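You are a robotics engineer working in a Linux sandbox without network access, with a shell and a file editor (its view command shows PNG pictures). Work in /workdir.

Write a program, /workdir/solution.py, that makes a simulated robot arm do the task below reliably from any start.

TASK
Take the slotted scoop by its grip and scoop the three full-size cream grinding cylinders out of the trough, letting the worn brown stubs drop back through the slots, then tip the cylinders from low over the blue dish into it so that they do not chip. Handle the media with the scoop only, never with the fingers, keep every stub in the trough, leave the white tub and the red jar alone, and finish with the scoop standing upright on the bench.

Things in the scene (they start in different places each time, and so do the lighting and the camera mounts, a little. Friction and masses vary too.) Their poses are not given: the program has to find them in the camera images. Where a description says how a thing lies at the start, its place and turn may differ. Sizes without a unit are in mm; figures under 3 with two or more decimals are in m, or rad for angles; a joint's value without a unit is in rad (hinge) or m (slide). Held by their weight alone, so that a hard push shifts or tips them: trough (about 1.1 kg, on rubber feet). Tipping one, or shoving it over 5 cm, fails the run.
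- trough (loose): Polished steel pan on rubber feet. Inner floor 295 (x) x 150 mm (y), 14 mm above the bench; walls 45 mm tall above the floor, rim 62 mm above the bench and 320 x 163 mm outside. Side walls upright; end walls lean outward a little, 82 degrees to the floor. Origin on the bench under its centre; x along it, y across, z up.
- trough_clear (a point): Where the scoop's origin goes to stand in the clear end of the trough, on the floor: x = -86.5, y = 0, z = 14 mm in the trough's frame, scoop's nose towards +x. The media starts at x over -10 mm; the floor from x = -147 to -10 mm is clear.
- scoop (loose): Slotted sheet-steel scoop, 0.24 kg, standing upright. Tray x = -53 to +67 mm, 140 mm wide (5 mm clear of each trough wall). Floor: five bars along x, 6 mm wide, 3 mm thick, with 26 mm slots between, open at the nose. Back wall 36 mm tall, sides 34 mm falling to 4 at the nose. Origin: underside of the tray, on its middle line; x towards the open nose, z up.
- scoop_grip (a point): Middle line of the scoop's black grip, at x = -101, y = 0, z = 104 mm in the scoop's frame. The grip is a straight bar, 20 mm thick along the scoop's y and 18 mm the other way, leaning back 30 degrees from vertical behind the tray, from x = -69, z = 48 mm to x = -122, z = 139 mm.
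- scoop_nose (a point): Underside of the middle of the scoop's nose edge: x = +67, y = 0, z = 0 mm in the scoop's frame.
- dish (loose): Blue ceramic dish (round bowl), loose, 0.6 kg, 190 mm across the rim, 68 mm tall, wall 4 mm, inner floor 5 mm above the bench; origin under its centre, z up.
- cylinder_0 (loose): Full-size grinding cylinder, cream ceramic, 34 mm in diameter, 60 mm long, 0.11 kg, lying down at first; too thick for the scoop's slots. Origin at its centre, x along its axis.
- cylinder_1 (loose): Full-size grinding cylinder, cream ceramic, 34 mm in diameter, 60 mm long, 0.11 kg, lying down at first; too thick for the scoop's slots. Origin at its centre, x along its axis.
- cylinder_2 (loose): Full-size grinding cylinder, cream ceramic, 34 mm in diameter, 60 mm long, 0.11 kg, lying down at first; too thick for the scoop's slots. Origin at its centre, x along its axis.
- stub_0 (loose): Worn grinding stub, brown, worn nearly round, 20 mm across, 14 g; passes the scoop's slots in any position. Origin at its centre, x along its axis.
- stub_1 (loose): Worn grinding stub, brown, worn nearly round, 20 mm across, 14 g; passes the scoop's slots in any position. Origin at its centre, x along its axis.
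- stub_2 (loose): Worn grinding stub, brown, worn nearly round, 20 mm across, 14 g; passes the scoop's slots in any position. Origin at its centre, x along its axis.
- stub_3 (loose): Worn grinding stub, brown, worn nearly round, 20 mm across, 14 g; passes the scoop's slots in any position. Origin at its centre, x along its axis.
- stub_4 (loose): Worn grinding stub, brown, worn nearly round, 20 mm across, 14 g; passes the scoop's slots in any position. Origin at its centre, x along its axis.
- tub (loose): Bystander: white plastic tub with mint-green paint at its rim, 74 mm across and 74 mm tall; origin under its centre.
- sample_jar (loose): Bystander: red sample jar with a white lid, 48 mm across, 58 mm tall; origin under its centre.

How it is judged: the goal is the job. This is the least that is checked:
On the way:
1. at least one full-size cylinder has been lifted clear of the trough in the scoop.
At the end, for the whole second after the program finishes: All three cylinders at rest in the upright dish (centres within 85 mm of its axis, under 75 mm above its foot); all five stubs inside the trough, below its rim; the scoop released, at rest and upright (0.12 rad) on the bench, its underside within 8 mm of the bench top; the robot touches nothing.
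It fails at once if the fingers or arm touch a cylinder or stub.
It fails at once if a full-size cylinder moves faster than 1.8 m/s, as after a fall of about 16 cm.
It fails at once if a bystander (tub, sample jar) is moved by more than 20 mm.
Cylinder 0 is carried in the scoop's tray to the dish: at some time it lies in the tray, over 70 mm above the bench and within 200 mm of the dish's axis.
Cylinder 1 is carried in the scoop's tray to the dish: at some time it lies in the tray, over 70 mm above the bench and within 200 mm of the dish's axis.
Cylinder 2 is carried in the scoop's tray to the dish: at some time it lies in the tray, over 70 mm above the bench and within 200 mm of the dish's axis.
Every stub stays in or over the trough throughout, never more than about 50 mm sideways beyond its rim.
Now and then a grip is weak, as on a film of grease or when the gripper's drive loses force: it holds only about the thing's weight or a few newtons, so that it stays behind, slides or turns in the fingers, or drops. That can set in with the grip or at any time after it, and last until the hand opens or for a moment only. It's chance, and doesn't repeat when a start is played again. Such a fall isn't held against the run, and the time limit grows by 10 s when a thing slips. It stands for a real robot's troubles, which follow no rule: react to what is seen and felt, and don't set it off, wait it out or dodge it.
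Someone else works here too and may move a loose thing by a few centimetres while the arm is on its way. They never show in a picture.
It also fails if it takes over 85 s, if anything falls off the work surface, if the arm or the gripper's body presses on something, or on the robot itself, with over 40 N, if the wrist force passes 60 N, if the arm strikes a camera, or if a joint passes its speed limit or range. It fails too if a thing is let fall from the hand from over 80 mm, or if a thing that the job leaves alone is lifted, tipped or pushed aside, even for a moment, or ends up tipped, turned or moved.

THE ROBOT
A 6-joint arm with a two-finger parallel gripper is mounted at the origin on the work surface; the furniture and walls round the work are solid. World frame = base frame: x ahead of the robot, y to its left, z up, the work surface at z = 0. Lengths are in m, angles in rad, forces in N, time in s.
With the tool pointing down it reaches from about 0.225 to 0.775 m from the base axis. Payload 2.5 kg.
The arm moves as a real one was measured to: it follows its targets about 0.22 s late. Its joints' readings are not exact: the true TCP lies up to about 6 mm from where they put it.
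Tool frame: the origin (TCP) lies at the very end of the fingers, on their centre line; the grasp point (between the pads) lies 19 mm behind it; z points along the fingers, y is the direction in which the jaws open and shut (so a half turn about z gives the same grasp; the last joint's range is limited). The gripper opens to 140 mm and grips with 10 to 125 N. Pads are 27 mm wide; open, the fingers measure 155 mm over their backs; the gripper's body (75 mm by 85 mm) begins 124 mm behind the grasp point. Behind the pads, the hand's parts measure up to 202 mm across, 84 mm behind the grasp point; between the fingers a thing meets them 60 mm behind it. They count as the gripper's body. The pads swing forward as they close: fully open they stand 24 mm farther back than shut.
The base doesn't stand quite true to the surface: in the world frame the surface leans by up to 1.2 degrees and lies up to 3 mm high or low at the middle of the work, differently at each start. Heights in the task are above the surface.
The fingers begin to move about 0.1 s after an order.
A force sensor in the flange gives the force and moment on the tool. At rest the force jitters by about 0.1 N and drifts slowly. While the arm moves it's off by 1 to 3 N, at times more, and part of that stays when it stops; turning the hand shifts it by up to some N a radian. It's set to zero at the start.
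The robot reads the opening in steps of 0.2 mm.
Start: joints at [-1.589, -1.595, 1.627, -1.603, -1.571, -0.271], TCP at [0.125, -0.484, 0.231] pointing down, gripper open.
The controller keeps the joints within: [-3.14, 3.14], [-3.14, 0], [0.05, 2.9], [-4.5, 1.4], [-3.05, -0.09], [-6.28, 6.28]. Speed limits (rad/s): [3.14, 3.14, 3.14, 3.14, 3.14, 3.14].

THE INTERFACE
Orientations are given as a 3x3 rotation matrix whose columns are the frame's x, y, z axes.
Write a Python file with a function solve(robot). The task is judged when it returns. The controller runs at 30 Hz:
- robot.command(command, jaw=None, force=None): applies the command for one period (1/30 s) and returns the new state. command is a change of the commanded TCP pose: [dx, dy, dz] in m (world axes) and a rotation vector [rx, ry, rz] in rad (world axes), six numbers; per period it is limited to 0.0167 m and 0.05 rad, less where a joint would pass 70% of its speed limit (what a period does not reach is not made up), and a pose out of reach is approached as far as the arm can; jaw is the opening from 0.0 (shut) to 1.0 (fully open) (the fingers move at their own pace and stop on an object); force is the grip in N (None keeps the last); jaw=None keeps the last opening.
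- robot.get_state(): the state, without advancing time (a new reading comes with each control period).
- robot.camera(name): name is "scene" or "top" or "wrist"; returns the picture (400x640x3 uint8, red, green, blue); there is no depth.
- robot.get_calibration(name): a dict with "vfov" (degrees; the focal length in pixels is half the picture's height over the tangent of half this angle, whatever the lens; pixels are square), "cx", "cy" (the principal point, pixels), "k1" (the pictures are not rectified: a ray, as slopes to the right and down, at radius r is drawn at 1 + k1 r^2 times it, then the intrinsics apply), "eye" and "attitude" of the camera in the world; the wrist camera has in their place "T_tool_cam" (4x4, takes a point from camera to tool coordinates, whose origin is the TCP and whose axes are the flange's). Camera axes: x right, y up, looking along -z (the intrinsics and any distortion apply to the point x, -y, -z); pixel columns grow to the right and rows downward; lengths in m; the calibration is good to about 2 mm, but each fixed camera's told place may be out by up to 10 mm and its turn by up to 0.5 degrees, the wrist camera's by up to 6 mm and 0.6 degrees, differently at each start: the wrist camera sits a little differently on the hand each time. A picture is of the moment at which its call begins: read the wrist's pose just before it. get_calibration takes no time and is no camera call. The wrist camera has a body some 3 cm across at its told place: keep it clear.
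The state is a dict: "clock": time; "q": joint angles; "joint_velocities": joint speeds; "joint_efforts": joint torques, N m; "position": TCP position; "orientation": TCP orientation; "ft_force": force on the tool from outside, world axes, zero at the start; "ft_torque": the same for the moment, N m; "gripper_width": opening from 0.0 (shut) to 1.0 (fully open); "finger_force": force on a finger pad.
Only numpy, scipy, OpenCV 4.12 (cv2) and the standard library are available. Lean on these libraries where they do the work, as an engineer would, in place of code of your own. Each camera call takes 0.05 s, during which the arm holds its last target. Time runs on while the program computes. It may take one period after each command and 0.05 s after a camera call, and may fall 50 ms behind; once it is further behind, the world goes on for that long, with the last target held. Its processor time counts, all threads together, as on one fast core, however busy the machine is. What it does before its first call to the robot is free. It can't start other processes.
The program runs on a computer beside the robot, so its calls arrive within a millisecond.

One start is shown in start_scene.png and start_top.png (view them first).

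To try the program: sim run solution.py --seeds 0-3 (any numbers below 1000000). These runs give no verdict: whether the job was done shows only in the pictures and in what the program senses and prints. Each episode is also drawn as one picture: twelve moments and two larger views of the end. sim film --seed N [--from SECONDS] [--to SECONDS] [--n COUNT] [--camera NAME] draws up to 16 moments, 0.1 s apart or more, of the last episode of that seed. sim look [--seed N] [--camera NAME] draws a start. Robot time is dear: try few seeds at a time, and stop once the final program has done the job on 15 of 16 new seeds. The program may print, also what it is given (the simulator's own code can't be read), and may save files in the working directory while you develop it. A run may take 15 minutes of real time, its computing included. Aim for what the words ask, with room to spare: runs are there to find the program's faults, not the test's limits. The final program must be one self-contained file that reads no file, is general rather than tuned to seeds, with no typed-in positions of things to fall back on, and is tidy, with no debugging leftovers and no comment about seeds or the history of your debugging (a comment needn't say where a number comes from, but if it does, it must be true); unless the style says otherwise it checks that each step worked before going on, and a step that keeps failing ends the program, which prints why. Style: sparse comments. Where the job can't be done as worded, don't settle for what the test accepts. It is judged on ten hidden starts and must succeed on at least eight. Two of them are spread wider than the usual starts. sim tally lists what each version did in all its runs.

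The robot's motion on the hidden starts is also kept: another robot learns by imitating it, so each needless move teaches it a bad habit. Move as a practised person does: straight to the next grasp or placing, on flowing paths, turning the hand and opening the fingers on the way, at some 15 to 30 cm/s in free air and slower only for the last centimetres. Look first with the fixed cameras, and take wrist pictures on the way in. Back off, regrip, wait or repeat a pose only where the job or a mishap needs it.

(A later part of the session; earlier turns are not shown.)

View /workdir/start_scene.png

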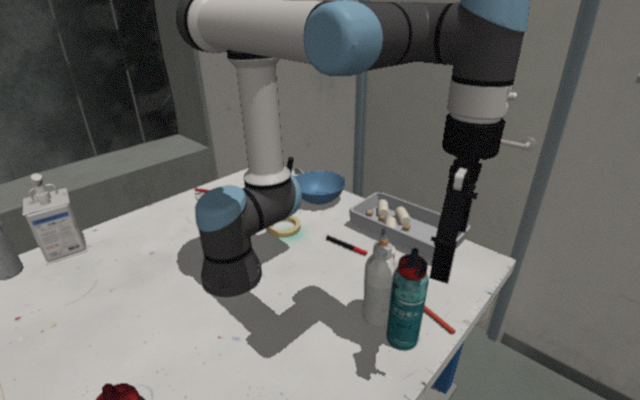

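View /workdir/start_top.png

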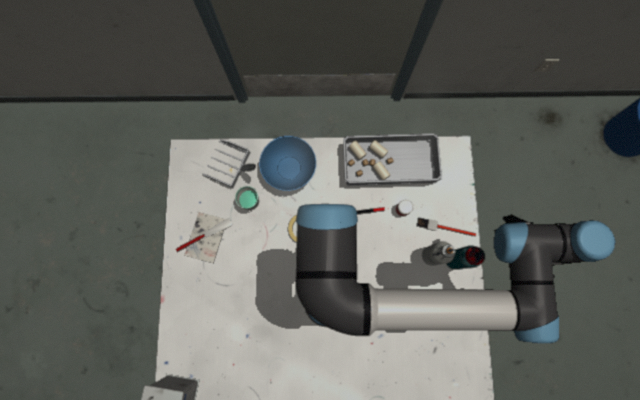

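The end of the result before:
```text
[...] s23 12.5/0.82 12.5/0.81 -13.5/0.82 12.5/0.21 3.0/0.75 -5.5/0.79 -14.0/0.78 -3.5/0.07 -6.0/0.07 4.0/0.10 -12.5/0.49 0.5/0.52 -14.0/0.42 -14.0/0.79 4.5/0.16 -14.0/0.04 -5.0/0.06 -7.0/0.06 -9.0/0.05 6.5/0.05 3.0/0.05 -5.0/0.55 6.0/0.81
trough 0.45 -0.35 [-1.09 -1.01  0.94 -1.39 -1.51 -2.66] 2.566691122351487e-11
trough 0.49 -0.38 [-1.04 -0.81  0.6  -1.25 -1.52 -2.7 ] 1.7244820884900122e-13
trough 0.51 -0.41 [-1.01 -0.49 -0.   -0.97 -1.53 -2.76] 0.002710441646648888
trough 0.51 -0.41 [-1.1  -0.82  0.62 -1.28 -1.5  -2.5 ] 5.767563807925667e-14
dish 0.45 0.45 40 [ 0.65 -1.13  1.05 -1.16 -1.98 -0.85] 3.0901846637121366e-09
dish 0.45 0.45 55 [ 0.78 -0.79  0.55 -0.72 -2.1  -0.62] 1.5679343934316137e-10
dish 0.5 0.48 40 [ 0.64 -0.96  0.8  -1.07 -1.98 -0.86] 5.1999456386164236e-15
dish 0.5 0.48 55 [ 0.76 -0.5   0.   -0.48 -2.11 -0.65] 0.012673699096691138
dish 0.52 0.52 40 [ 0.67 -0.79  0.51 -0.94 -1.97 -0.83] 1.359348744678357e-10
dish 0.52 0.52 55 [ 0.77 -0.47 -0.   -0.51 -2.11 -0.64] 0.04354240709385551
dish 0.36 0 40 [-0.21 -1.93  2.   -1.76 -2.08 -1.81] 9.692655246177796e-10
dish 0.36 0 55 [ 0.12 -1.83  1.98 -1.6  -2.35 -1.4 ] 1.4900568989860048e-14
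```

```bash
cd /workdir; cat > solution.py <<'E'
"""Scoops the full-size cylinders out of the trough and tips them into the dish.

The top camera finds the things; wrist pictures taken on the way keep correcting the moves.
"""
import itertools
from collections import deque

import cv2
import numpy as np
from numpy.linalg import inv, norm
from scipy.optimize import least_squares
from scipy.spatial.transform import Rotation

cv2.setNumThreads(1)
MM, DEG = 1e-3, np.pi / 180

GRIP = np.array([-0.101, 0, 0.104])
NOSE, HEEL = np.array([0.067, 0, 0]), np.array([-0.053, 0, 0])
FLOOR, RIM, CLEAR_X, END_X = 0.014, 0.062, -0.0865, 0.1475
DISH_RADIUS, DISH_EDGE = 0.095, 0.066
CYLINDERS, CYLINDER_AREA = 3, 0.034 * 0.060


class Failure(Exception):
    pass


class Slip(Exception):
    pass


# ---------------------------------------------------------------- geometry

def pose(p=(0, 0, 0), yaw=0.0, pitch=0.0, roll=0.0):
    """Positive pitch is nose down."""
    T = np.eye(4)
    T[:3, :3] = Rotation.from_euler("ZYX", [yaw, pitch, roll]).as_matrix()
    T[:3, 3] = p
    return T


def frame(R, p):
    T = np.eye(4)
    T[:3, :3], T[:3, 3] = R, p
    return T


def angles(T):
    return np.array([np.arctan2(T[1, 0], T[0, 0]), -np.arcsin(np.clip(T[2, 0], -1, 1)), np.arctan2(T[2, 1], T[2, 2])])


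def wrap(a):
    return (a + np.pi) % (2 * np.pi) - np.pi


def at(T, p):
    return np.asarray(p, float) @ T[:3, :3].T + T[:3, 3]


def upright(T):
    return pose(T[:3, 3], angles(T)[0])


def lean(T):
    return np.arccos(np.clip(T[2, 2], -1, 1))


def placed(base, point, where, pitch, roll=0.0):
    """Scoop pose that puts one of its points at a place in the base frame."""
    return base @ pose(where, 0, pitch, roll) @ pose(-point)


def twist(d, pivot):
    R = Rotation.from_rotvec(d[3:]).as_matrix()
    return frame(R, d[:3] + pivot - R @ pivot)


def untwist(T, pivot):
    return np.r_[at(T, pivot) - pivot, Rotation.from_matrix(T[:3, :3]).as_rotvec()]


def median_pose(poses, pivot):
    last = poses[-1]
    return last @ twist(np.median([untwist(inv(last) @ T, pivot) for T in poses], axis=0), pivot)


def lattice(**axes):
    """Twists on a grid; each axis is given as (half range, step), in mm or degrees."""
    values = []
    for name, unit in zip(("x", "y", "z", "roll", "pitch", "yaw"), (MM, MM, MM, DEG, DEG, DEG)):
        half, step = axes.get(name, (0, 1))
        values.append(np.arange(-half, half + step / 2, step) * unit)
    return np.array(list(itertools.product(*values)), np.float32)


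def spread(mm, deg):
    return np.r_[np.multiply(mm, MM), np.multiply(deg, DEG)]


def box(x, y, z):
    return np.array(list(itertools.product(x, y, z))) * MM


def in_reach(p):
    return 0.2 < np.hypot(p[0], p[1]) < 0.9


# ---------------------------------------------------------------- pictures

def disc(size):
    return cv2.getStructuringElement(cv2.MORPH_ELLIPSE, (size, size))


def opened(mask, size):
    return cv2.morphologyEx(mask.astype(np.uint8), cv2.MORPH_OPEN, disc(size), borderValue=0)


def sample(image, uv, border=cv2.BORDER_REPLICATE):
    flat = uv.reshape(len(uv), -1, 2).astype(np.float32)
    return cv2.remap(image, flat, None, cv2.INTER_LINEAR, borderMode=border).reshape(uv.shape[:-1])


def blobs(mask, least, most=np.inf):
    _, _, stats, centres = cv2.connectedComponentsWithStats(mask.astype(np.uint8))
    area = stats[:, cv2.CC_STAT_AREA]
    return [centres[i] for i in np.argsort(-area) if i and least <= area[i] <= most]


class View:
    def __init__(self, rgb, cal, T, hand=None):
        self.T, self.hand = T, hand
        self.focal = rgb.shape[0] / 2 / np.tan(cal["vfov"] * DEG / 2)
        self.centre, self.k1 = np.array([cal["cx"], cal["cy"]]), cal["k1"]
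        smooth = cv2.GaussianBlur(rgb, (0, 0), 0.8)
        pixels = smooth[::5, ::5].reshape(-1, 3)
        level = pixels.mean(1)
        black, low, high = np.percentile(level, [0.3, 86, 97]).astype(np.float32)
        white = np.median(pixels[(level >= low) & (level <= high)], axis=0).astype(np.float32)
        # Colours run from 0 at the picture's black to 1 at the bench's white.
        self.r, self.g, self.b = (np.maximum(c - black, 0) / (w - black) for c, w in zip(cv2.split(smooth), white))
        self.grey = (self.r + self.g + self.b) / 3
        sharp = np.maximum(cv2.cvtColor(rgb, cv2.COLOR_RGB2GRAY) - black, 0)
        self.log = np.log(sharp / (white.mean() - black) + 0.13)
        self.clear = np.ones(self.grey.shape, np.float32)
        if hand is not None:
            _, labels = cv2.connectedComponents(cv2.dilate(opened(self.grey < 0.06, 3), disc(7)))
            fingers = np.setdiff1d(labels[-1], [0])
            self.clear[np.isin(labels, fingers)] = 0

    def brown(self):
        r, g, b = self.r, self.g, self.b
        return (r > 1.35 * b + 0.03) & (g < 0.88 * r) & (g > 0.55 * r) & (g > 1.1 * b)

    def blueness(self):
        return (self.b - self.r) / (self.b + self.r + 0.06)

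    def yellowness(self):
        warm = (self.r + self.g) / 2
        return (warm - self.b) / (warm + self.b + 0.05)

    def depth(self, P):
        return (self.T[:3, 3] - P) @ self.T[:3, 2]

    def project(self, P):
        q = (P - self.T[:3, 3]) @ self.T[:3, :3]
        s = q[..., :2] * [1, -1] / np.maximum(-q[..., 2:], 0.02)
        r2 = np.minimum((s * s).sum(-1, keepdims=True), 3)
        return self.centre + self.focal * s * (1 + self.k1 * r2)

    def locate(self, uv, z):
        """Where pixels meet the level plane at height z."""
        drawn = s = (np.asarray(uv, float) - self.centre) / self.focal
        for _ in range(4):
            s = drawn / (1 + self.k1 * (s * s).sum(-1, keepdims=True))
        ray = np.concatenate([s * [1, -1], -np.ones_like(s[..., :1])], -1) @ self.T[:3, :3].T
        return self.T[:3, 3] + ray * (z - self.T[2, 3]) / np.minimum(ray[..., 2:], -1e-3)

    def hide(self, solids):
        """Masks convex solids, each given by its corners."""
        mask = np.zeros(self.grey.shape, np.uint8)
        for corners in solids:
            cv2.fillConvexPoly(mask, cv2.convexHull(self.project(corners).round().astype(np.int32)), 1)
        self.clear[cv2.dilate(mask, np.ones((3, 3), np.uint8)) > 0] = 0


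# ---------------------------------------------------------------- edge models

class Shape:
    """Straight edges in short pieces. An edge is (start, end, direction of its brighter side, credit for the
    opposite contrast, how far it bulges to the brighter side, normal of the face it needs in view), in mm."""

    def __init__(self, edges, piece, pivot):
        rows = []
        for a, b, *rest in edges:
            a, b = np.multiply(a, MM), np.multiply(b, MM)
            n = max(1, round(norm(b - a) / piece))
            rows += [(a + np.outer((i + np.linspace(0.06, 0.94, 8)) / n, b - a), *rest) for i in range(n)]
        self.points, self.bright, self.credit, self.bulge, self.face = (np.array(c, float) for c in zip(*rows))
        self.middle, self.pivot = self.points.mean(1), np.multiply(pivot, MM)


ANY = (0, 0, 0)


def trough_shape():
    rims, edges = [], []
    for s in (-1, 1):
        rims += [((-140, 78 * s, 59.5), (140, 78 * s, 59.5), (0, s, 0))]
        rims += 2 * [((157 * s, -64, 59.5), (157 * s, 64, 59.5), (s, 0, 0))]
        rims += [((157 * s, 66 * t, 59.5), (145 * s, 78 * t, 59.5), (s, t, 0)) for t in (-1, 1)]
        edges += [((-140, 75 * s, 14), (140, 75 * s, 14), (0, -s, 0), 0.4, 0, (0, -s, 0)),
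                  ((147.5 * s, -68, 14), (147.5 * s, 68, 14), (-s, 0, 0), 0.6, 0, (-s, 0, 0))]
    edges += [(*rim, credit, bulge, ANY) for rim in rims for credit, bulge in ((0.5, -3), (0.8, 2.7))]
    return Shape(edges, 45 * MM, (0, 0, 40))


def scoop_shape(with_grip):
    edges = [((-53, -66, 36), (-53, 66, 36), (1, 0, 0), 0.8, 0, ANY),
             ((-50, -66, 36), (-50, 66, 36), (-1, 0, 0), 0.5, 0, ANY),
             ((-50, -60, 3), (-50, 60, 3), (1, 0, 0), 0.3, 0, (1, 0, 0))]
    for s in (-1, 1):
        out, inward = (0, s, 0), (0, -s, 0)
        for y, credit in ((67 * s, 0.3), (70 * s, 0.8)):
            edges += [((-48, y, 34), (17, y, 34), out, credit, 0, ANY), ((17, y, 34), (62, y, 7), out, credit, 0, ANY)]
        edges += [((-46, 67 * s, 3), (60, 67 * s, 3), inward, 0.3, 0, inward),
                  ((67, 67 * s, 3), (67, 70 * s, 3), (1, 0, 0), 0.3, 0, ANY)]
        edges += [((-44, y + 3 * s, 2), (48, y + 3 * s, 2), out, 0.7, 0, ANY) for y in (-32, 0, 32)]
        if with_grip:
            edges += 2 * [((-73, 0, 55), (-119, 0, 134), out, 0, 10, ANY)]
    if with_grip:
        edges += 2 * [((-120, -5, 135), (-120, 5, 135), (-1, 0, 0), 0, 9, ANY),
                      ((-71, -5, 52), (-71, 5, 52), (1, 0, 0), 0, 9, ANY)]
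    return Shape(edges, 35 * MM, (-20, 0, 20) if with_grip else GRIP / MM)


TROUGH, SCOOP, TRAY = trough_shape(), scoop_shape(True), scoop_shape(False)
SCOOP_SOLIDS = ([box((-53, -50), (-70, 70), (0, 36)),
                 np.r_[box((-80, -58), (-11, 11), (40,)), box((-135, -110), (-11, 11), (143,))]]
                + [np.r_[box((-53, 17), y, (0, 34)), box((67,), y, (0, 4))] for y in ((-70, -61), (61, 70))]
                + [box((-53, 67), (y - 3, y + 3), (0, 3)) for y in (-32, 0, 32)])
FOOTPRINT = box((-53, 67), (-70, 70), (0,))


class Evidence:
    """Edge strength across each piece of a shape, and how a twist of the shape shifts the pieces."""
    STEP = 0.5

    def __init__(self, view, shape, T, reach):
        uv = view.project(at(T, shape.points))
        along = uv[:, -1] - uv[:, 0]
        normal = along[:, ::-1] * [1, -1] / (norm(along, axis=1, keepdims=True) + 1e-9)
        middle = at(T, shape.middle)
        centre = view.project(middle)

        def shift(direction):
            return ((view.project(at(T, shape.middle + 1e-4 * direction)) - centre) * normal).sum(-1) / 1e-4

        normal *= np.where(shift(shape.bright) < 0, -1, 1)[:, None]
        slides = np.broadcast_to(np.eye(3)[:, None], (3, *middle.shape))
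        self.J = shift(np.r_[slides, np.cross(slides, shape.middle - shape.pivot)]).T
        self.offsets = np.arange(-reach, reach + 0.1, self.STEP)
        bulge = shape.bulge * MM * view.focal / view.depth(middle)
        across = (bulge[:, None] + np.arange(-reach - 1, reach + 1.1, self.STEP)).astype(np.float32)
        uv, normal = uv.astype(np.float32), normal.astype(np.float32)
        grid = np.stack([uv[:, :, None, k] + (normal[:, k, None] * across)[:, None] for k in (0, 1)], -1)
        level = sample(view.log, grid)
        clear = sample(view.clear, grid, cv2.BORDER_CONSTANT)[..., 2:-2]
        clear *= (((at(inv(T), view.T[:3, 3]) - shape.middle) * shape.face).sum(1) >= 0)[:, None, None]
        slope = ((level[..., 4:] - level[..., :-4]) * clear).sum(1) / (clear.sum(1) + 1) / 2
        self.seen = clear.mean(1)
        opposite = self.peaks(-slope) * shape.credit[:, None].astype(np.float32)
        self.strength = np.maximum(self.peaks(slope), opposite) * self.seen

    @staticmethod
    def peaks(slope):
        slope = np.maximum(slope, 0)
        top = cv2.dilate(slope, np.ones((1, 7), np.uint8)) + 1e-6
        share = slope / top
        return share * share * share * top / (top + 0.05)

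    def scores(self, twists, slack=0):
        """Mean strength of the pieces in view, for each twist."""
        strength = cv2.dilate(self.strength, np.ones((1, 2 * int(slack / self.STEP) + 1), np.uint8))
        pieces, n = strength.shape
        index = np.clip(twists @ (self.J.T / self.STEP).astype(np.float32) + n / 2, 0, n - 1).astype(np.int32)
        index += n * np.arange(pieces, dtype=np.int32)
        return strength.take(index).sum(1) / (self.seen.take(index).sum(1) + 0.05 * pieces)

    def settle(self, away, sigma):
        """Twist onto the nearest edges, for a shape that is `away` from a prior of the given spread."""
        d = np.zeros(6)
        for width in (1.5, 1.2, 1.0, 0.8, 0.8):
            w = self.strength * np.exp(-0.5 * ((self.offsets - (self.J @ d)[:, None]) / width) ** 2)
            target = w @ self.offsets / (w.sum(1) + 1e-9)
            A = self.J.T * w.max(1) * 2
            d = np.linalg.solve(A @ self.J + np.diag(sigma ** -2.0), A @ target - away / sigma ** 2)
        return d


def fit(view, shape, T0, sigma, fine, coarse=None, margin=0.0, enough=1.0):
    """Pose of a shape near T0, its score, and the share of it in view. The coarse lattice is tried
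    unless the score at T0 is enough, and a pose from it has to win by the margin."""
    def refine(prior):
        T = prior @ twist(fine[Evidence(view, shape, prior, 12).scores(fine, slack=0.5).argmax()], shape.pivot)
        for _ in range(2):
            evidence = Evidence(view, shape, T, 5)
            d = evidence.settle(untwist(inv(prior) @ T, shape.pivot), sigma)
            T = T @ twist(d, shape.pivot)
        return T, evidence.scores(d[None].astype(np.float32))[0], evidence.seen[:, 10].mean()

    best = first = refine(T0)
    if coarse is None or first[1] > enough or first[2] < 0.15:
        return best
    scale = view.focal / max(view.depth(T0[:3, 3]), 0.25)
    reach = int((1.7 * np.abs(coarse[:, :2]).max() + 0.01) * scale)
    scores = Evidence(view, shape, T0, reach).scores(coarse, slack=max(1.0, 0.0025 * scale))
    to_beat = first[1] + margin
    for _ in range(3):
        d = coarse[scores.argmax()]
        scores[(np.abs(coarse - d) < spread([7] * 3, [4.5] * 3)).all(1)] = 0
        other = refine(T0 @ twist(d, shape.pivot))
        worth = other[1] - 0.4 * max(first[2] - other[2], 0)
        if worth > to_beat:
            best, to_beat = other, worth
    return best


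def search(view, shape, guesses, slide, sigma, fine, keep=4):
    """Best pose, and its score, from many rough guesses."""
    starts = []
    for T in guesses:
        reach = int(0.05 * view.focal / max(view.depth(T[:3, 3]), 0.25))
        evidence = Evidence(view, shape, T, reach)
        scores = evidence.scores(slide, slack=reach / 25) * min(1, evidence.seen.mean() / 0.6)
        starts.append((scores.max(), T @ twist(slide[scores.argmax()], shape.pivot)))
    starts.sort(key=lambda s: -s[0])
    fits = [fit(view, shape, T, sigma, fine) for _, T in starts[:keep]]
    return max([(T, score * min(1, seen / 0.6)) for T, score, seen in fits], key=lambda f: f[1], default=(None, 0.0))


# ---------------------------------------------------------------- finding things

FLAT, FREE = spread([50, 50, 1], [0.2, 0.2, 20]), spread([50, 50, 20], [5, 5, 20])
FAR_FINE = lattice(x=(9, 3), y=(9, 3), yaw=(4, 2))
FREE_FINE = lattice(x=(4, 2), y=(4, 2), z=(8, 4), roll=(9, 3), pitch=(6, 3), yaw=(4, 2))
TROUGH_SLIDE = lattice(x=(42, 6), y=(30, 5), yaw=(6, 3))
SCOOP_SLIDE = lattice(x=(24, 4), y=(24, 4), yaw=(6, 3))
FALLEN_SLIDE = lattice(x=(20, 5), y=(12, 4), z=(16, 8), yaw=(6, 3))
SWUNG_SLIDE = lattice(x=(28, 4), z=(42, 6), pitch=(4, 2))
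MID_GRIP = np.array([-0.095, 0, 0.093])


def find_upright(view, shape, anchors, point, slide, enough):
    """Best upright pose of a shape with the given point near one of the anchors."""
    best = (None, 0.0)
    for anchor in anchors:
        guesses = [pose(anchor, yaw) @ pose(np.negative(point)) for yaw in np.arange(0, 360, 15) * DEG]
        best = max(best, search(view, shape, guesses, slide, FLAT, FAR_FINE), key=lambda f: f[1])
        if best[1] > enough:
            break
    return best


def find_trough(view):
    """The brown stubs mark the trough and its far end."""
    left = np.array([view.locate(uv, 0.025) for uv in blobs(view.brown(), 4, 200)]).reshape(-1, 3)
    left = left[[in_reach(p) for p in left]]
    anchors = []
    while len(left) and len(anchors) < 3:
        near = norm(left[:, None] - left, axis=2) < 0.12
        group = near[near.sum(1).argmax()]
        anchors.append(left[group].mean(0))
        left = left[~group]
    return find_upright(view, TROUGH, anchors, (0.075, 0, 0.025), TROUGH_SLIDE, 0.3)


def dark_spots(view, width):
    """Pixels that may be the black grip, the likeliest first; width is the grip's, in pixels."""
    around = cv2.morphologyEx(view.grey, cv2.MORPH_CLOSE, np.ones((2 * width + 1,) * 2, np.uint8))
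    brightest = np.minimum(np.maximum.reduce([view.r, view.g, view.b]), 1)
    dark = cv2.GaussianBlur((around - view.grey) * (1 - brightest) ** 2 * view.clear, (0, 0), 0.42 * width)
    rows, cols = np.nonzero((dark == cv2.dilate(dark, np.ones((3 * width - 1,) * 2, np.uint8))) & (dark > 0.04))
    return np.c_[cols, rows][np.argsort(-dark[rows, cols])]


def find_scoop(view):
    anchors = [p for p in view.locate(dark_spots(view, 6), MID_GRIP[2]) if in_reach(p)]
    return find_upright(view, SCOOP, anchors[:14], MID_GRIP, SCOOP_SLIDE, 0.37)


def find_fallen_scoop(view, last, bench):
    """The scoop may have come to rest askew, on a rim or on the media."""
    spots = dark_spots(view, 18)
    spots = spots[norm((view.locate(spots, 0.1) - at(last, MID_GRIP))[:, :2], axis=1) < 0.25]
    best = (None, 0.0)
    for uv in spots[:3]:
        guesses = []
        for yaw, pitch, roll in itertools.product(range(-45, 46, 15), range(-45, 46, 15), (-20, 0, 20)):
            T = pose((0, 0, 0), angles(last)[0] + yaw * DEG, pitch * DEG, roll * DEG)
            height = bench + 0.014 + at(T, MID_GRIP)[2] - at(T, FOOTPRINT)[:, 2].min()
            guesses.append(pose(view.locate(uv, height)) @ T @ pose(-MID_GRIP))
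        best = max(best, search(view, SCOOP, guesses, FALLEN_SLIDE, FREE, FREE_FINE, 10), key=lambda f: f[1])
        if best[1] > 0.33:
            break
    return best


RING = np.array([(np.cos(a), np.sin(a), 0) for a in np.arange(72) * 5 * DEG])
DISH_SLIDE = lattice(x=(56, 4), y=(56, 4))[:, :3]


def fit_dish(view, foot, z_spread):
    """Foot of the dish from the blue edge of its rim, and the share of the rim that was found."""
    centre = foot + [0, 0, DISH_EDGE]
    grid = view.project(centre + RING[:, None] * (DISH_RADIUS + np.arange(-60, 61) * MM)[:, None])
    level = sample(np.clip(view.blueness(), 0, 0.25), grid)
    clear = cv2.erode(sample(view.clear, grid, cv2.BORDER_CONSTANT), np.ones((1, 9), np.uint8))
    drop = cv2.GaussianBlur((level[:, :-8] - level[:, 8:]) * clear[:, 4:-4], (9, 1), 2)
    hit = drop.max(1) > 0.09
    if hit.sum() < 12:
        return foot, 0.0
    uv = grid[:, 4:-4][hit, drop.argmax(1)[hit]]

    def misfit(c):
        off = norm(view.locate(uv, c[2]) - c, axis=1) - DISH_RADIUS
        return np.r_[np.arctan(off / 0.002), (c[2] - centre[2]) / z_spread]

    guesses = centre + DISH_SLIDE
    votes = (np.abs(norm(view.locate(uv, centre[2]) - guesses[:, None], axis=2) - DISH_RADIUS) < 0.005).sum(1)
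    best = least_squares(misfit, guesses[votes.argmax()], x_scale=MM, max_nfev=8)
    return best.x - [0, 0, DISH_EDGE], (np.abs(best.fun[:-1]) < 1.1).sum() / len(RING)


def find_dish(view):
    centres = [view.locate(uv, DISH_EDGE) for uv in blobs(view.blueness() > 0.17, 600)]
    found = [fit_dish(view, p * [1, 1, 0], 0.002) for p in centres if in_reach(p)]
    return max(found, key=lambda f: f[1], default=(None, 0.0))


# ---------------------------------------------------------------- looking at the media

CELL = 1.5 * MM


def plane(x, y, z):
    return np.stack(np.meshgrid(np.arange(*x, CELL), np.arange(*y, CELL), [z], indexing="ij"), -1)[:, :, 0]


TRAY_PLANE = plane((-0.052, 0.085), (-0.069, 0.069), 0.016)
DISH_PLANE = plane((-0.085, 0.085), (-0.085, 0.085), 0.04)
OVER_BARS = (np.abs((TRAY_PLANE[..., 1] + 0.016) % 0.032 - 0.016) < 0.002) & (TRAY_PLANE[..., 0] < NOSE[0])
BACK_WALL = plane((-0.0515, -0.051), (-0.065, 0.065), 0.036)
ON_GRIP, PAST_GRIP = plane((-0.078, -0.073), (-0.004, 0.004), 0.06), plane((-0.048, -0.04), (-0.008, 0.008), 0.036)


def tray_contents(view, T):
    """Masks of cream and of brown over the tray, with the scoop's steel as the neutral colour."""
    yellow = view.yellowness()
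    neutral = max(np.median(sample(yellow, view.project(at(T, BACK_WALL)))), 0)
    uv = view.project(at(T, TRAY_PLANE))
    tint = sample(yellow, uv) - neutral
    brown = (tint > 0.12) & (sample(view.g, uv) < 0.88 * sample(view.r, uv))
    cream = opened((tint > 0.028) & (tint < 0.13) & (cv2.dilate(brown.astype(np.uint8), disc(3)) == 0), 3)
    return opened(cv2.morphologyEx(cream, cv2.MORPH_CLOSE, disc(7)), 13), brown


def cylinders_worth(mask):
    return mask.sum() * CELL ** 2 / CYLINDER_AREA


def dish_contents(view, foot):
    uv = view.project(foot + DISH_PLANE)
    pale = (sample(view.yellowness(), uv) > 0.02) & (sample(view.clear, uv, cv2.BORDER_CONSTANT) > 0.5)
    inside = norm(view.locate(uv, foot[2] + DISH_EDGE)[..., :2] - foot[:2], axis=-1) < DISH_RADIUS - 0.004
    return cylinders_worth(opened(cv2.morphologyEx(opened(pale & inside, 5), cv2.MORPH_CLOSE, disc(5)), 11))


def grip_shows(view, T):
    on, past = (np.median(sample(view.grey, view.project(at(T, patch)))) for patch in (ON_GRIP, PAST_GRIP))
    return on < 0.6 * past


# ---------------------------------------------------------------- motion

PERIOD, HALF_PICTURE = 1 / 30, 0.025
DOWN = np.diag([1.0, -1, -1, 1])


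class Stroke:
    """One smooth move of the hand, straight for a point (pivot) fixed in it."""

    def __init__(self, start, end, pivot, begin, speed, turn, ramp):
        self.start, self.change, self.pivot, self.begin = start, end - start, pivot, begin
        self.origin = self.lever(0)
        self.travel = self.change[:3] + self.lever(1) - self.origin
        longest = max(norm(self.travel), norm(self.change[:3]))
        self.ramp, self.cruise = ramp, max(longest / speed, norm(self.change[3:]) / turn, ramp)
        self.finish = begin + self.cruise + ramp

    def lever(self, s):
        return at(pose((0, 0, 0), *(self.start[3:] + s * self.change[3:])) @ DOWN, self.pivot)

    def done(self, t):
        def run_up(u):
            v = min(max(u, 0), self.ramp)
            return (v - np.sin(np.pi * v / self.ramp) * self.ramp / np.pi) / 2 + max(u - self.ramp, 0)

        s = (run_up(t - self.begin) - run_up(t - self.begin - self.cruise)) / self.cruise
        return np.r_[s * self.travel - self.lever(s) + self.origin, s * self.change[3:]]


class Arm:
    """Adds up overlapping strokes, so that moves blend and can be corrected on the way."""

    def __init__(self, robot):
        self.robot, self.state = robot, robot.get_state()
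        self.sent = self.tcp()
        self.goal = self.now = np.r_[self.sent[:3, 3], angles(self.sent @ DOWN)]
        self.strokes, self.time, self.owed = [], 0.0, 0.0
        self.jaw = self.squeeze = None
        self.forces = deque([self.state["ft_force"]], maxlen=12)

    def clock(self):
        return self.state["clock"]

    def tcp(self):
        return frame(self.state["orientation"], self.state["position"])

    def target(self):
        return pose(self.goal[:3], *self.goal[3:]) @ DOWN

    def force(self, periods=2):
        return np.mean(list(self.forces)[-periods:], axis=0)

    def aim(self, T, speed=0.27, turn=0.9, ramp=0.45, pivot=(0, 0, 0)):
        end = np.r_[T[:3, 3], angles(T @ DOWN)]
        # Of the two ways round, take the one that goes with the swing of the base.
        swing = self.goal[3] + wrap(np.arctan2(end[1], end[0]) - np.arctan2(self.goal[1], self.goal[0])) / 2
        end[3] = swing + wrap(end[3] - swing)
        self.strokes.append(Stroke(self.goal, end, pivot, self.time, speed, turn, ramp))
        self.goal = end
        return self.strokes[-1].finish

    def halt(self):
        """Stops where the hand is, not where its target has got to."""
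        T = self.tcp()
        self.strokes, self.goal = [], np.r_[T[:3, 3], self.now[3:] + wrap(angles(T @ DOWN) - self.now[3:])]

    def step(self, ahead=0.0):
        """One period. The time a picture takes is made up half before it (ahead) and half after it."""
        clock = self.clock()
        extra = float(np.clip(self.owed + ahead, 0, HALF_PICTURE))
        elbow_pace = PERIOD * max(self.state["q"][2], 0.3) / 0.75
        self.time += min(PERIOD + extra, elbow_pace)
        self.strokes = [s for s in self.strokes if s.finish > self.time]
        self.now = self.goal - sum(s.change - s.done(self.time) for s in self.strokes)
        T = pose(self.now[:3], *self.now[3:]) @ DOWN
        move = T[:3, 3] - self.sent[:3, 3]
        turn = Rotation.from_matrix(T[:3, :3] @ self.sent[:3, :3].T).as_rotvec()
        share = 1 / max(1, norm(move) / 0.016, norm(turn) / 0.048)
        self.sent = frame(Rotation.from_rotvec(share * turn).as_matrix() @ self.sent[:3, :3], self.sent[:3, 3] + share * move)
        self.state = self.robot.command(share * np.r_[move, turn], jaw=self.jaw, force=self.squeeze)
        self.owed = float(np.clip(self.owed - extra + self.clock() - clock - PERIOD, -HALF_PICTURE, 0.04))
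        self.forces.append(self.state["ft_force"])

    def rest(self, seconds):
        for _ in range(round(seconds / PERIOD)):
            self.step()

    def view(self, name):
        cal = self.robot.get_calibration(name)
        if name != "wrist":
            return View(self.robot.camera(name), cal, frame(cal["attitude"], cal["eye"]))
        state = self.robot.get_state()
        hand = frame(state["orientation"], state["position"])
        return View(self.robot.camera(name), cal, hand @ cal["T_tool_cam"], hand)


# ---------------------------------------------------------------- the job

# The hand's pose in the scoop's frame: leaning back a little, with the wrist camera over the tray.
HAND_LEAN = 10 * DEG
GRASP = pose(GRIP, pitch=-HAND_LEAN) @ DOWN @ pose((0, 0, 0.019))
CARRY_Z = 0.095
DIP, CRADLE = 3 * DEG, -16 * DEG
LIP = NOSE - [0.04, 0, 0]
LAST_SWEEP_TIME = 60

STANDING, KNOWN = spread([50, 50, 10], [0.8, 0.8, 20]), spread([50, 50, 3], [0.7, 0.7, 20])
FINE = lattice(x=(4.5, 1.5), y=(4.5, 1.5), z=(3, 3), yaw=(1.5, 0.75))
FIRST_SIGHT = lattice(x=(24, 6), y=(24, 6), z=(20, 4), yaw=(4, 2))
MOVED = lattice(x=(48, 6), y=(48, 6), yaw=(15, 3))
SCOOP_FINE = lattice(x=(6, 2), y=(6, 1.5), z=(8, 4), yaw=(2, 1))
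IN_HAND = spread([3, 2, 3], [0.1, 0.7, 1.0])
HAND_FINE = lattice(x=(1.5, 1.5), y=(2, 1), z=(3, 3), yaw=(1, 1))
HAND_SLIP = lattice(x=(12, 3), y=(9, 3), z=(18, 6), pitch=(9, 3))


class Job:
    def __init__(self, robot):
        self.arm = Arm(robot)
        self.held = self.seat = self.home = None
        self.holds, self.hold_scores = deque(maxlen=3), deque(maxlen=8)
        self.browns, self.loads = deque(maxlen=3), []
        self.sightings, self.dish_seen = [], False
        self.looked, self.doubts, self.delivered = 0.0, 0, 0

    # ---- moving

    def go(self, target, lead=0.0, watch=None, stop=None, pivot=NOSE, every=0.35, **how):
        """Moves the scoop (or the empty hand, as if it held it) to target(), which follows what is seen.
        Returns `lead` seconds before the end so that the next move blends in, or True once stop() holds."""
        arm = self.arm

        def aim(**how):
            held = inv(GRASP) if self.held is None else self.held
            return arm.aim(target() @ inv(held), pivot=at(held, pivot), **how)

        finish, patience = aim(**how), 4
        while finish - arm.time > lead:
            due = (watch or self.seat is not None) and arm.clock() - self.looked > every
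            arm.step(HALF_PICTURE if due else 0)
            self.feel_hold()
            if due:
                self.look(watch)
                before = arm.goal
                done = aim(speed=0.15, ramp=0.2)
                if norm(arm.goal[:3] - before[:3]) > 0.005 and patience and done > finish:
                    finish, patience = done, patience - 1
            if stop and stop():
                arm.halt()
                return True
        return False

    def guard(self, newtons):
        zero = self.arm.force(12)
        return lambda: norm(self.arm.force() - zero) > newtons

    def scoop_in(self, base):
        return inv(base) @ self.arm.tcp() @ self.held

    def rise(self, height, lead, **how):
        """Straight up, until the scoop's lowest corner is that far above the bench."""
        T = self.arm.target() @ self.held
        T[2, 3] += max(self.home[2, 3] + height - at(T, FOOTPRINT)[:, 2].min(), 0)
        self.go(lambda: T, lead, **how)

    # ---- watching

    def survey(self):
        for _ in range(3):
            view = self.arm.view("top")
            found = {"trough": find_trough(view), "scoop": find_scoop(view), "dish": find_dish(view)}
            missing = [name for name, least in (("trough", 0.2), ("scoop", 0.3), ("dish", 0.4)) if found[name][1] < least]
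            if not missing:
                self.trough, self.scoop, self.dish = (f[0] for f in found.values())
                self.trough_guess = self.trough
                return
        raise Failure("the top camera does not show the " + " or the ".join(missing))

    def look(self, watch=None):
        self.looked = self.arm.clock()
        view = self.arm.view("wrist")
        if self.seat is not None:
            self.see_hold(view)
        if watch:
            watch(view)
        return view

    def feel_hold(self):
        state = self.arm.state
        if self.held is not None and state["gripper_width"] < 0.08:
            raise Slip("the scoop left the fingers")
        if self.seat is not None and state["finger_force"] < 40:
            raise Slip("the grip lost its force")

    def see_hold(self, view):
        """Follows small shifts of the scoop in the fingers; a large one is a slip."""
        usual = 0.85 * np.median(self.hold_scores) if len(self.hold_scores) > 1 else 1.0
        last = self.holds[-1] if self.holds else self.held
        T, score, _ = fit(view, TRAY, view.hand @ last, IN_HAND, HAND_FINE, HAND_SLIP, 0.04, usual)
        held = inv(view.hand) @ T
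        shift = untwist(inv(self.seat) @ held, GRIP)
        lost = score < 0.17 or (score < 0.33 and not grip_shows(view, T))
        if lost or norm(shift[:3]) > 0.02 or norm(shift[3:]) > 8 * DEG:
            self.doubts += 1
            self.looked -= 1
            if self.doubts > 1:
                raise Slip("the scoop moved in the fingers")
        else:
            self.doubts = 0
            self.holds.append(held)
            self.hold_scores.append(score)
            self.held = median_pose(self.holds, GRIP)
        view.hide([at(view.hand @ self.held, solid) for solid in SCOOP_SOLIDS])

    def watch_scoop(self, view):
        standing = lean(self.scoop) < 5 * DEG
        T, score, seen = fit(view, SCOOP, self.scoop, STANDING if standing else FREE, SCOOP_FINE, MOVED, 0.02, 0.45)
        self.scoop_seen = seen > 0.6 and score > 0.27
        if self.scoop_seen:
            self.scoop = upright(T) if standing else T

    def size_up_trough(self, view):
        """The empty hand has the best view of how high the trough stands and how it leans."""
        if len(self.sightings) < 4:
            T, score, seen = fit(view, TROUGH, self.trough_guess, STANDING, FINE, FIRST_SIGHT)
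            if seen > 0.5 and score > 0.3:
                self.sightings.append(T)
                self.trough = median_pose(self.sightings, TROUGH.pivot)

    def watch_trough(self, view, coarse=None):
        T, score, seen = fit(view, TROUGH, self.trough, KNOWN, FINE, coarse, 0.03)
        self.trough_seen = seen > 0.3 and score > 0.28
        if self.trough_seen:
            tilt = (angles(T) + angles(self.trough)) / 2
            self.trough = T if coarse is None else pose(T[:3, 3], angles(T)[0], *np.clip(tilt[1:], -2 * DEG, 2 * DEG))

    def watch_dish(self, view):
        foot, share = fit_dish(view, self.dish, 0.004)
        if share > 0.35:
            self.dish, self.dish_seen = foot, True

    def watch_tray(self, view):
        T = view.hand @ self.held
        height = at(inv(self.trough) @ T, HEEL)[2]
        if height > 0.03:
            cream, brown = tray_contents(view, T)
            self.browns.append(brown)
            if height > 0.065:
                self.loads.append(cylinders_worth(cream))

    def stub_aboard(self):
        """Stubs on the trough's floor drift across the slots; one in the tray keeps its place."""
        if len(self.browns) < 3 or not self.loads:
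            return False
        fixed = np.logical_and.reduce(self.browns)
        return opened(fixed, 9).any() or (opened(fixed, 5) & OVER_BARS).sum() > 8

    def over_trough(self, T):
        return (np.abs(at(inv(self.trough) @ T, FOOTPRINT)[:, :2]) < [0.165, 0.085]).all()

    # ---- taking the scoop and putting it down

    def grasp_pose(self):
        """The scoop's pose, turned about the grip where the hand would otherwise lean too far."""
        pitch = angles(self.scoop)[1]
        return self.scoop @ twist(np.r_[0, 0, 0, 0, np.clip(pitch, -15 * DEG, 35 * DEG) - pitch, 0], GRIP)

    def approach_from_start(self):
        arm = self.arm
        arm.aim(pose((0, 0, 0.05)) @ arm.target())

        def watch(view):
            near = norm(view.hand[:2, 3] - at(self.scoop, GRIP)[:2]) < 0.24
            (self.watch_scoop if near else self.size_up_trough)(view)

        self.go(lambda: self.scoop @ pose((-0.045, 0, 0.08)), 0.45, watch, pivot=GRIP, turn=1.1)

    def pick_up(self):
        arm = self.arm
        self.scoop_seen = False
        arm.jaw = 0.65
        if self.go(self.grasp_pose, 0, self.watch_scoop, self.guard(15), pivot=GRIP, speed=0.13, every=0.25):
            raise Slip("the hand met something on the way to the grip")
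        if not self.scoop_seen:
            raise Slip("the scoop is not where it was")
        arm.jaw, arm.squeeze = 0.0, 110
        for _ in range(30):
            arm.step()
            if arm.state["finger_force"] > 60:
                break
        self.held = self.seat = inv(arm.tcp()) @ self.scoop
        self.holds.clear()
        self.hold_scores.clear()
        self.doubts = 0
        if self.home is None:
            self.home = self.scoop
            self.dish[2] = self.home[2, 3]
        if arm.state["gripper_width"] > 0.2:
            raise Slip("the fingers closed on something else")
        self.feel_hold()

    def free_spot(self):
        """Where the scoop first stood, moved aside if the dish or the trough has come close."""
        outline = np.array([(x, y, 0) for x in (-53, -20, 20, 67) for y in (-70, -35, 0, 35, 70)]) * MM

        def cost(shift):
            points = at(self.home, outline) + shift
            to_dish = norm((points - self.dish)[:, :2], axis=1) - DISH_RADIUS
            to_trough = (np.abs(at(inv(self.trough), points)[:, :2]) - [0.16, 0.082]).max(1)
            return 20 * max(0.008 - min(to_dish.min(), to_trough.min()), 0) + norm(shift)

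        inward = self.home[:3, 3] * [-1, -1, 0]
        shifts = [s for s in lattice(x=(60, 10), y=(60, 10))[:, :3] if s @ inward > -0.012]
        return pose(min(shifts, key=cost)) @ self.home

    def lower_onto(self, spot, pitch):
        """Sets the scoop down, its lower end first, and lets go."""
        arm = self.arm
        end = NOSE if pitch > 0 else HEEL
        self.go(lambda: placed(spot, end, end + [0, 0, 0.004], pitch), 0.25, stop=self.guard(12), speed=0.13, ramp=0.35)
        for left in np.arange(0, 60, 10) * DEG:
            wrist = at(placed(spot, end, end, left) @ inv(self.held), (0, 0, -0.343))
            if norm(wrist[:2]) < 0.82:
                break
        self.go(lambda: placed(spot, end, end, left), stop=self.guard(6), pivot=end, speed=0.1, turn=0.5, ramp=0.25)
        arm.rest(0.1)
        self.scoop = arm.tcp() @ self.held
        self.open_hand()

    def open_hand(self):
        self.arm.jaw, self.held, self.seat = 0.65, None, None
        self.arm.rest(0.3)

    def put_down(self):
        spot = self.free_spot()
        self.rise(CARRY_Z, 0.6)
        self.go(lambda: spot @ pose((0, 0, 0.105)), 0.35)
        self.lower_onto(spot, 0.0)
        self.scoop, self.scoop_seen = upright(self.scoop), False
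        away = self.arm.target() @ pose((0, 0, -0.09)) @ inv(GRASP)
        self.go(lambda: away, speed=0.2)
        T, score, _ = fit(self.look(), SCOOP, self.scoop, FREE, SCOOP_FINE, MOVED, 0.02, 0.35)
        if score < 0.25 or lean(T) > 6 * DEG or abs(T[2, 3] - self.home[2, 3]) > 0.012:
            raise Slip("the scoop does not stand flat on the bench")

    def recover(self):
        """Ends with the scoop at rest, its pose known and the open hand ready to take it again."""
        arm = self.arm
        arm.halt()
        arm.rest(0.3)
        self.seat = None
        if self.held is not None and 0.08 < arm.state["gripper_width"] < 0.2:
            view = self.look()
            swung = [view.hand @ self.held @ twist(np.r_[0, 0, 0, 0, a * DEG, 0], GRIP) for a in range(-20, 71, 10)]
            T, score = search(view, TRAY, swung, SWUNG_SLIDE, spread([20, 2, 20], [0.5, 4, 1]), HAND_FINE)
            self.held = inv(view.hand) @ (T if score > 0.22 else swung[6])
            self.set_down_slipped()
            self.look(self.watch_scoop)
            if self.scoop_seen:
                return
        self.find_again()

    def set_down_slipped(self):
        T = self.arm.tcp() @ self.held
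        yaw, pitch, _ = angles(T)
        end = NOSE if pitch > 0 else HEEL
        x, y, z = at(inv(self.trough) @ T, end)
        flat = placed(self.trough, end, (np.clip(x, end[0] + CLEAR_X, END_X - NOSE[0] + end[0]), 0, FLOOR), 0)
        if abs(x) < 0.16 and abs(y) < 0.02 and z < RIM + 0.02:
            spot = flat
        elif norm(at(T, end)[:2] - at(self.home, end)[:2]) < 0.03 and at(T, end)[2] < self.home[2, 3] + 0.05:
            spot = placed(pose([*at(T, end)[:2], self.home[2, 3]], yaw), end, (0, 0, 0), 0)
        else:
            spot = self.free_spot()
            self.rise(CARRY_Z, 0.3, speed=0.12)
            self.go(lambda: placed(spot, end, end + [0, 0, CARRY_Z], pitch), 0.2, speed=0.18)
        self.lower_onto(spot, pitch)

    def find_again(self):
        arm = self.arm
        last = self.scoop if self.held is None else arm.tcp() @ self.held
        bench = 0.0 if self.home is None else self.home[2, 3]
        self.open_hand()
        arm.jaw = 1.0
        lookout = pose(at(last, GRIP) * [1, 1, 0], angles(last)[0])
        for back, height in ((0.03, 0.22), (0.12, 0.27), (-0.07, 0.27)):
            self.go(lambda: placed(lookout, GRIP, (-back, 0, height), 0), pivot=GRIP, speed=0.2)
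            arm.rest(0.15)
            T, score = find_fallen_scoop(self.look(), last, bench)
            if score > 0.3:
                break
        else:
            raise Failure("the scoop fell and cannot be found")
        if abs(angles(T)[2]) > 35 * DEG or at(T, GRIP)[2] < bench + 0.035:
            raise Failure("the scoop fell over so that its grip cannot be taken")
        self.scoop = upright(T) if lean(T) < 4 * DEG else T
        self.go(lambda: self.grasp_pose() @ pose((-0.015, 0, 0.075)), 0.3, self.watch_scoop, pivot=GRIP, speed=0.2)

    # ---- scooping and pouring

    def enter_trough(self):
        """Flat into the clear end; nose first along the end wall if something lies there."""
        def spot(z, x=CLEAR_X + NOSE[0], pitch=DIP):
            return placed(self.trough, NOSE, (x, 0, z), pitch)

        def watch(view):
            self.watch_trough(view, MOVED)

        steep = False
        for _ in range(4):
            self.rise(CARRY_Z, 0.45, speed=0.2)
            self.trough_seen = False
            self.go(lambda: spot(CARRY_Z), 0.25, watch)
            if not self.trough_seen:
                self.look(watch)
            if not self.trough_seen:
                continue
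            way = [()]
            if steep:
                self.go(lambda: spot(CARRY_Z, -0.105, 55 * DEG), 0.2, speed=0.2)
                way = [(-0.105, 55 * DEG), (-0.035, 35 * DEG), ()]
            blocked = any(self.go(lambda: spot(FLOOR + 0.006, *via), 0.3, None if steep else watch, self.guard(6),
                                  speed=0.09, turn=0.6, ramp=0.35, every=0.25) for via in way)
            if not blocked:
                self.zero = self.arm.force(12)
                touched = self.go(lambda: spot(FLOOR - 0.008), stop=lambda: (self.arm.force() - self.zero)[2] > 3,
                                  speed=0.014, ramp=0.15, every=np.inf)
                self.floor = at(self.scoop_in(self.trough), NOSE)[2]
                if touched and self.floor < FLOOR + 0.006:
                    return
            steep = at(self.scoop_in(self.trough), NOSE)[2] < RIM - 0.01
        raise Failure("the scoop does not get down to the trough's floor")

    def sweep(self):
        def spot(x, y=0.0):
            return placed(self.trough, NOSE, (x, y, self.floor), DIP)

        def pushing():
            return (self.zero - self.arm.force()) @ self.trough[:3, 0] > 9

        for y in (0, 0.003, -0.003, 0):
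            jammed = self.go(lambda: spot(END_X - 0.001, y), 0, self.watch_trough, pushing, speed=0.07)
            x = at(self.scoop_in(self.trough), NOSE)[0]
            if not jammed or x > END_X - 0.009:
                return
            self.go(lambda: spot(x - 0.02), 0.1, speed=0.08, ramp=0.25)

    def cradle(self):
        """Raises the nose along the end wall, so that the cylinders roll back."""
        x = at(inv(self.trough) @ self.arm.target() @ self.held, NOSE)[0] - 0.113
        self.go(lambda: placed(self.trough, HEEL, (x, 0, self.floor + 0.005), CRADLE), 0.35, pivot=HEEL, turn=0.4, ramp=0.35)

    def pour_pose(self, x, z, pitch):
        """The nose never points far outward, which keeps the wrist within reach."""
        bearing = np.arctan2(self.dish[1], self.dish[0])
        across = wrap(angles(self.trough)[0] - bearing)
        yaw = bearing + np.copysign(max(abs(across), 65 * DEG), across)
        return placed(pose(self.dish, yaw), LIP, (x, 0, z), pitch)

    def carry_to_dish(self):
        """Leaves the trough only without stubs. Returns the number of cylinders brought over the dish."""
        def near_trough():
            return np.abs(at(self.scoop_in(self.trough), NOSE)[0]) < 0.2

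        def watch(view):
            self.watch_tray(view)
            self.watch_dish(view)

        self.browns.clear()
        self.loads, self.dish_seen = [], False
        self.rise(CARRY_Z + self.trough[2, 3] - self.home[2, 3], 0.2, watch=self.watch_tray, speed=0.12, ramp=0.35, every=0.2)
        for attempt in range(5):
            if not self.loads:
                self.look(self.watch_tray)
            if max(self.loads[-2:], default=0) < 0.35:
                return 0
            if not (self.stub_aboard() and near_trough()):
                if not self.go(lambda: self.pour_pose(-0.055, 0.115, CRADLE), 0.3, watch,
                               lambda: self.stub_aboard() and near_trough(), speed=0.22, every=0.25):
                    return max(1, int(np.median(self.loads) + 0.4))
            self.shake(1 + attempt / 3)
        raise Failure("a stub stays in the scoop")

    def shake(self, vigour):
        def spot(y, roll, pitch):
            return placed(self.trough, np.zeros(3), (0.04, y, CARRY_Z + 0.012), pitch, roll)

        self.go(lambda: spot(0, 0, CRADLE), 0.15, speed=0.2, ramp=0.3)
        for side in (1, -1, 1, -1):
            self.go(lambda: spot(0.008 * vigour * side, 6 * DEG * vigour * side, CRADLE / 2), 0.1,
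                    pivot=np.zeros(3), speed=0.4, turn=1.3, ramp=0.12, every=np.inf)
        self.browns.clear()
        self.loads = []
        self.go(lambda: spot(0, 0, CRADLE) @ pose((0.03, 0, 0)), 0, self.watch_tray, speed=0.1, ramp=0.3, every=0.15)

    def pour(self, load):
        self.go(lambda: self.pour_pose(-0.055, 0.083, 2 * DEG), 0.35, self.watch_dish,
                lambda: not self.dish_seen and self.arm.clock() == self.looked, pivot=LIP, turn=0.5, ramp=0.35)
        if not self.dish_seen:
            foot, share = find_dish(self.look())
            if share < 0.3:
                raise Failure("the dish is not where it was")
            self.dish = foot + [0, 0, self.dish[2]]
            self.go(lambda: self.pour_pose(-0.055, 0.115, CRADLE), 0.2, self.watch_dish, speed=0.2)
            self.go(lambda: self.pour_pose(-0.055, 0.083, 2 * DEG), 0.35, self.watch_dish, pivot=LIP, turn=0.5, ramp=0.35)
        self.go(lambda: self.pour_pose(-0.055, 0.085, 36 * DEG), 0.3, pivot=LIP, turn=0.5, ramp=0.35)
        # Drawing the bars back frees a cylinder that has come to rest against the others.
        for pitch in (42, 54, 62):
            self.go(lambda: self.pour_pose(-0.078, 0.078 + 0.04 * np.sin(pitch * DEG), pitch * DEG), pivot=LIP,
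                    speed=0.08, turn=0.5, ramp=0.3)
            view = self.look()
            cream, _ = tray_contents(view, view.hand @ self.held)
            if cylinders_worth(cream & (TRAY_PLANE[..., 0] < 0.05)) < 0.25:
                break
        else:
            raise Failure("a cylinder stays in the scoop")
        self.delivered += load
        seen = [dish_contents(view, self.dish)]
        self.go(lambda: self.pour_pose(-0.065, 0.125, 0), 0.45, lambda view: seen.append(dish_contents(view, self.dish)), pivot=LIP)
        if max(seen) > CYLINDERS - 0.5:
            self.delivered = CYLINDERS
        if max(seen) < 0.3 * self.delivered:
            raise Failure("the cylinders are not in the dish")

    def work(self):
        """From wherever the scoop has just been picked up, until the dish is full."""
        T = inv(self.trough) @ self.scoop
        entered = self.over_trough(self.scoop) and lean(T) < 6 * DEG and T[2, 3] < FLOOR + 0.008
        if entered:
            self.zero, self.floor = self.arm.force(12), at(T, NOSE)[2]
        elif self.spilled:
            self.rise(CARRY_Z + 0.01, 0.2, speed=0.12)
            level = self.arm.target() @ self.held
            level = placed(upright(level), HEEL, (HEEL[0], 0, self.home[2, 3] + CARRY_Z + 0.01 - level[2, 3]), 0)
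            self.go(lambda: level, 0.2, speed=0.15)
            self.deliver()
        empty = 0
        while self.delivered < CYLINDERS:
            if empty == 2 or self.arm.clock() > LAST_SWEEP_TIME + self.grace:
                raise Failure(f"only {self.delivered} of the {CYLINDERS} cylinders were brought to the dish")
            if not entered:
                self.enter_trough()
            entered, self.spilled = False, True
            self.sweep()
            self.cradle()
            empty += not self.deliver()

    def deliver(self):
        load = self.carry_to_dish()
        if load:
            self.pour(load)
        self.spilled = False
        return load

    def run(self):
        self.spilled, self.grace = False, 0
        trouble = None
        self.survey()
        self.approach_from_start()
        for slips in range(6):
            try:
                if slips:
                    self.recover()
                self.pick_up()
                try:
                    if trouble is None:
                        self.work()
                except Failure as why:
                    trouble = why
                self.put_down()
            except Slip as what:
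                print(f"{self.arm.clock():.1f} s: {what}")
                continue
            if trouble:
                raise trouble
            return
        raise Failure("the scoop cannot be held")


def solve(robot):
    try:
        Job(robot).run()
        print("Done: the cylinders are in the dish and the scoop stands on the bench.")
    except Failure as why:
        print(f"Stopped: {why}.")
E
cat > dev/rec.py <<'E'


import pickle as _pk, time as _tm, builtins as _b, traceback as _tb
_solve = solve
_L = []
_J = []
def _f(x):
    if isinstance(x, str) or x is None: return str(x)
    if np.shape(x) == (4, 4): return str(np.round(np.r_[x[:3, 3] * 1e3, angles(x) / DEG], 1))
    return str(np.round(np.float64(x), 3))
def _note(*a, show=False):
    line = f'{_J[0].arm.clock():.2f} ' + ' '.join(_f(x) for x in a); _L.append(line)
    if show: _b.print(line)
def _wrap(name, after, show=False):
    orig = getattr(Job, name)
    def w(s, *a, **k):
        r = orig(s, *a, **k); _note(name, *after(s, r), show=show); return r
    setattr(Job, name, w)
_init = Job.__init__
def _i(s, r): _init(s, r); _J.append(s)
Job.__init__ = _i
_fit = fit
_last = [None]
def fit(*a, **k):
    r = _fit(*a, **k); _last[0] = r; return r
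_wrap('survey', lambda s, r: (s.trough, s.scoop, s.dish))
_wrap('see_hold', lambda s, r: (untwist(GRASP @ s.held, GRIP) / spread([1] * 3, [1] * 3), _last[0][1], s.doubts))
_wrap('watch_scoop', lambda s, r: _last[0])
_wrap('size_up_trough', lambda s, r: _last[0])
_wrap('watch_trough', lambda s, r: (*_last[0], s.scoop_in(s.trough) @ pose(NOSE)))
_wrap('watch_dish', lambda s, r: (s.dish, s.dish_seen))
_wrap('watch_tray', lambda s, r: (s.loads[-1:], s.stub_aboard()))
_wrap('enter_trough', lambda s, r: (s.floor,), True)
_wrap('sweep', lambda s, r: (s.scoop_in(s.trough) @ pose(NOSE),), True)
_wrap('carry_to_dish', lambda s, r: (r, s.loads), True)
_wrap('shake', lambda s, r: (), True)
_wrap('pour', lambda s, r: (s.delivered,))
_wrap('recover', lambda s, r: (s.scoop,), True)
_wrap('set_down_slipped', lambda s, r: (s.scoop,), True)
_dc = dish_contents
_D = []
def dish_contents(*a):
    r = _dc(*a); _D.append(round(r, 2)); return r
_ff = find_fallen_scoop
def find_fallen_scoop(*a):
    r = _ff(*a); _note('fallen', *r, show=True); return r
EMULATE = {}
class _Rec:
    def __init__(s, r): s.r, s.log, s.tr, s.t0 = r, [], [], None
    def get_state(s): return s.r.get_state()
    def get_calibration(s, n): return s.r.get_calibration(n)
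    def camera(s, n):
        st = s.r.get_state(); im = s.r.camera(n); s.log.append((n, st, im)); return im
    def command(s, c, jaw=None, force=None):
        if EMULATE: jaw, force = EMULATE['f'](s, jaw, force)
        st = s.r.command(c, jaw=jaw, force=force); s.tr.append((np.array(c), st, jaw)); return st
def solve(robot):
    np.set_printoptions(suppress=True, linewidth=200)
    r = _Rec(robot)
    try: _solve(r)
    except Exception: _b.print(_tb.format_exc())
    _b.print('dish', [float(d) for d in _D], 'final', *[_f(x) for x in _last[0]])
    r.camera('top')
    cal = {n: robot.get_calibration(n) for n in ('scene', 'top', 'wrist')}
    name = f'/workdir/data/r_{int(abs(cal["top"]["eye"][0]) * 1e6) % 1000:03d}' + f'_{int(_tm.time()) % 100000}'
    _pk.dump((cal, r.log, r.tr), open(name + '.pkl', 'wb')); open(name + '.txt', 'w').write('\n'.join(_L)); _b.print(name)
E
echo 'cat solution.py dev/rec.py > dev/run.py' > mk.sh; sh mk.sh
cat > dev/ev.py <<'E'
import sys,pickle,glob,time,os; sys.path[:0]=['dev','.']
import solution as V; from solution import *; from draw import *
np.set_printoptions(precision=1,suppress=True,linewidth=200)
def load(s):
    return pickle.load(open(max(glob.glob(f'data/r_{s}*.pkl'),key=os.path.getmtime),'rb'))
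def mkview(cal,l):
    n,s,im=l
    if n=='wrist': T=frame(s['orientation'],s['position']);v=View(im,cal[n],T@cal[n]['T_tool_cam'],T)
    else: v=View(im,cal[n],frame(cal[n]['attitude'],cal[n]['eye']))
    v.t=s['clock'];v.state=s;v.rgb=im;return v
f=lambda T:f'{T[:3,3]*1e3} {angles(T)/DEG}'
E
cat > dev/t1.py <<'E'
from ev import *
cal,log,tr=load('s2_');c=cal['top'];R=[]
for s in range(3,63):
    v=View(cv2.imread(f'pics/look_{s}.png')[:,:,::-1].copy(),c,frame(c['attitude'],c['eye']))
    t0=time.time();a=find_trough(v);b=find_scoop(v);d=find_dish(v)
    R.append([s,*a[0][:2,3]*1e3,angles(a[0])[0]/DEG,a[1]*100,*b[0][:2,3]*1e3,angles(b[0])[0]/DEG,b[1]*100,*d[0][:2]*1e3,d[1]*100,time.time()-t0])
R=np.array(R);print(R.min(0));print(R.max(0));print(np.median(R,0))
E
cat > dev/t9.py <<'E'
from ev import *
import re
for s in ('s2_','s20','s8','s14','s23'):
    cal,log,tr=load(s);txt=open(glob.glob(f'data/r_{s}*.txt')[0]).read()
    H=np.array([np.array(m.split(),float) for m in re.findall(r'held \[([^\]]*)\]',txt)])[:18]
    held=inv(GRASP)@twist(np.median(H[:1] if s=='s23' else H,0)*spread([1]*3,[1]*3),GRIP);o=[]
    class R:
        def get_state(s): return tr[0][1]
    j=Job(R());j.held=j.seat=inv(GRASP);B=deque(maxlen=3);j.loads=[1]
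    for l in log[1:]:
        if l[0]!='wrist' or l[1]['gripper_width']>.2: continue
        v=mkview(cal,l);t=time.time()
        try:j.see_hold(v)
        except Slip: o.append('SLIP');break
        T=v.hand@j.held;dt=time.time()-t
        on,past=(np.median(sample(v.grey, v.project(at(T, p)))) for p in (ON_GRIP, PAST_GRIP))
        c,b=tray_contents(v,T);j.browns.append(b);u=untwist(GRASP@j.held,GRIP)/spread([1]*3,[1]*3)
        o.append('%.1f: %.0f,%.0f,%.0f p%.1f s%.2f g%.2f n%.2f%s%s %.0fms'%(v.t,*u[:3],u[4],j.hold_scores[-1],on/past,cylinders_worth(c),' STUB' if j.stub_aboard() else '',' DOUBT' if j.doubts else '',dt*1e3))
    print(s,' | '.join(o))
E
export OMP_NUM_THREADS=1 OPENBLAS_NUM_THREADS=1; python3 dev/t1.py; python3 dev/t9.py
```

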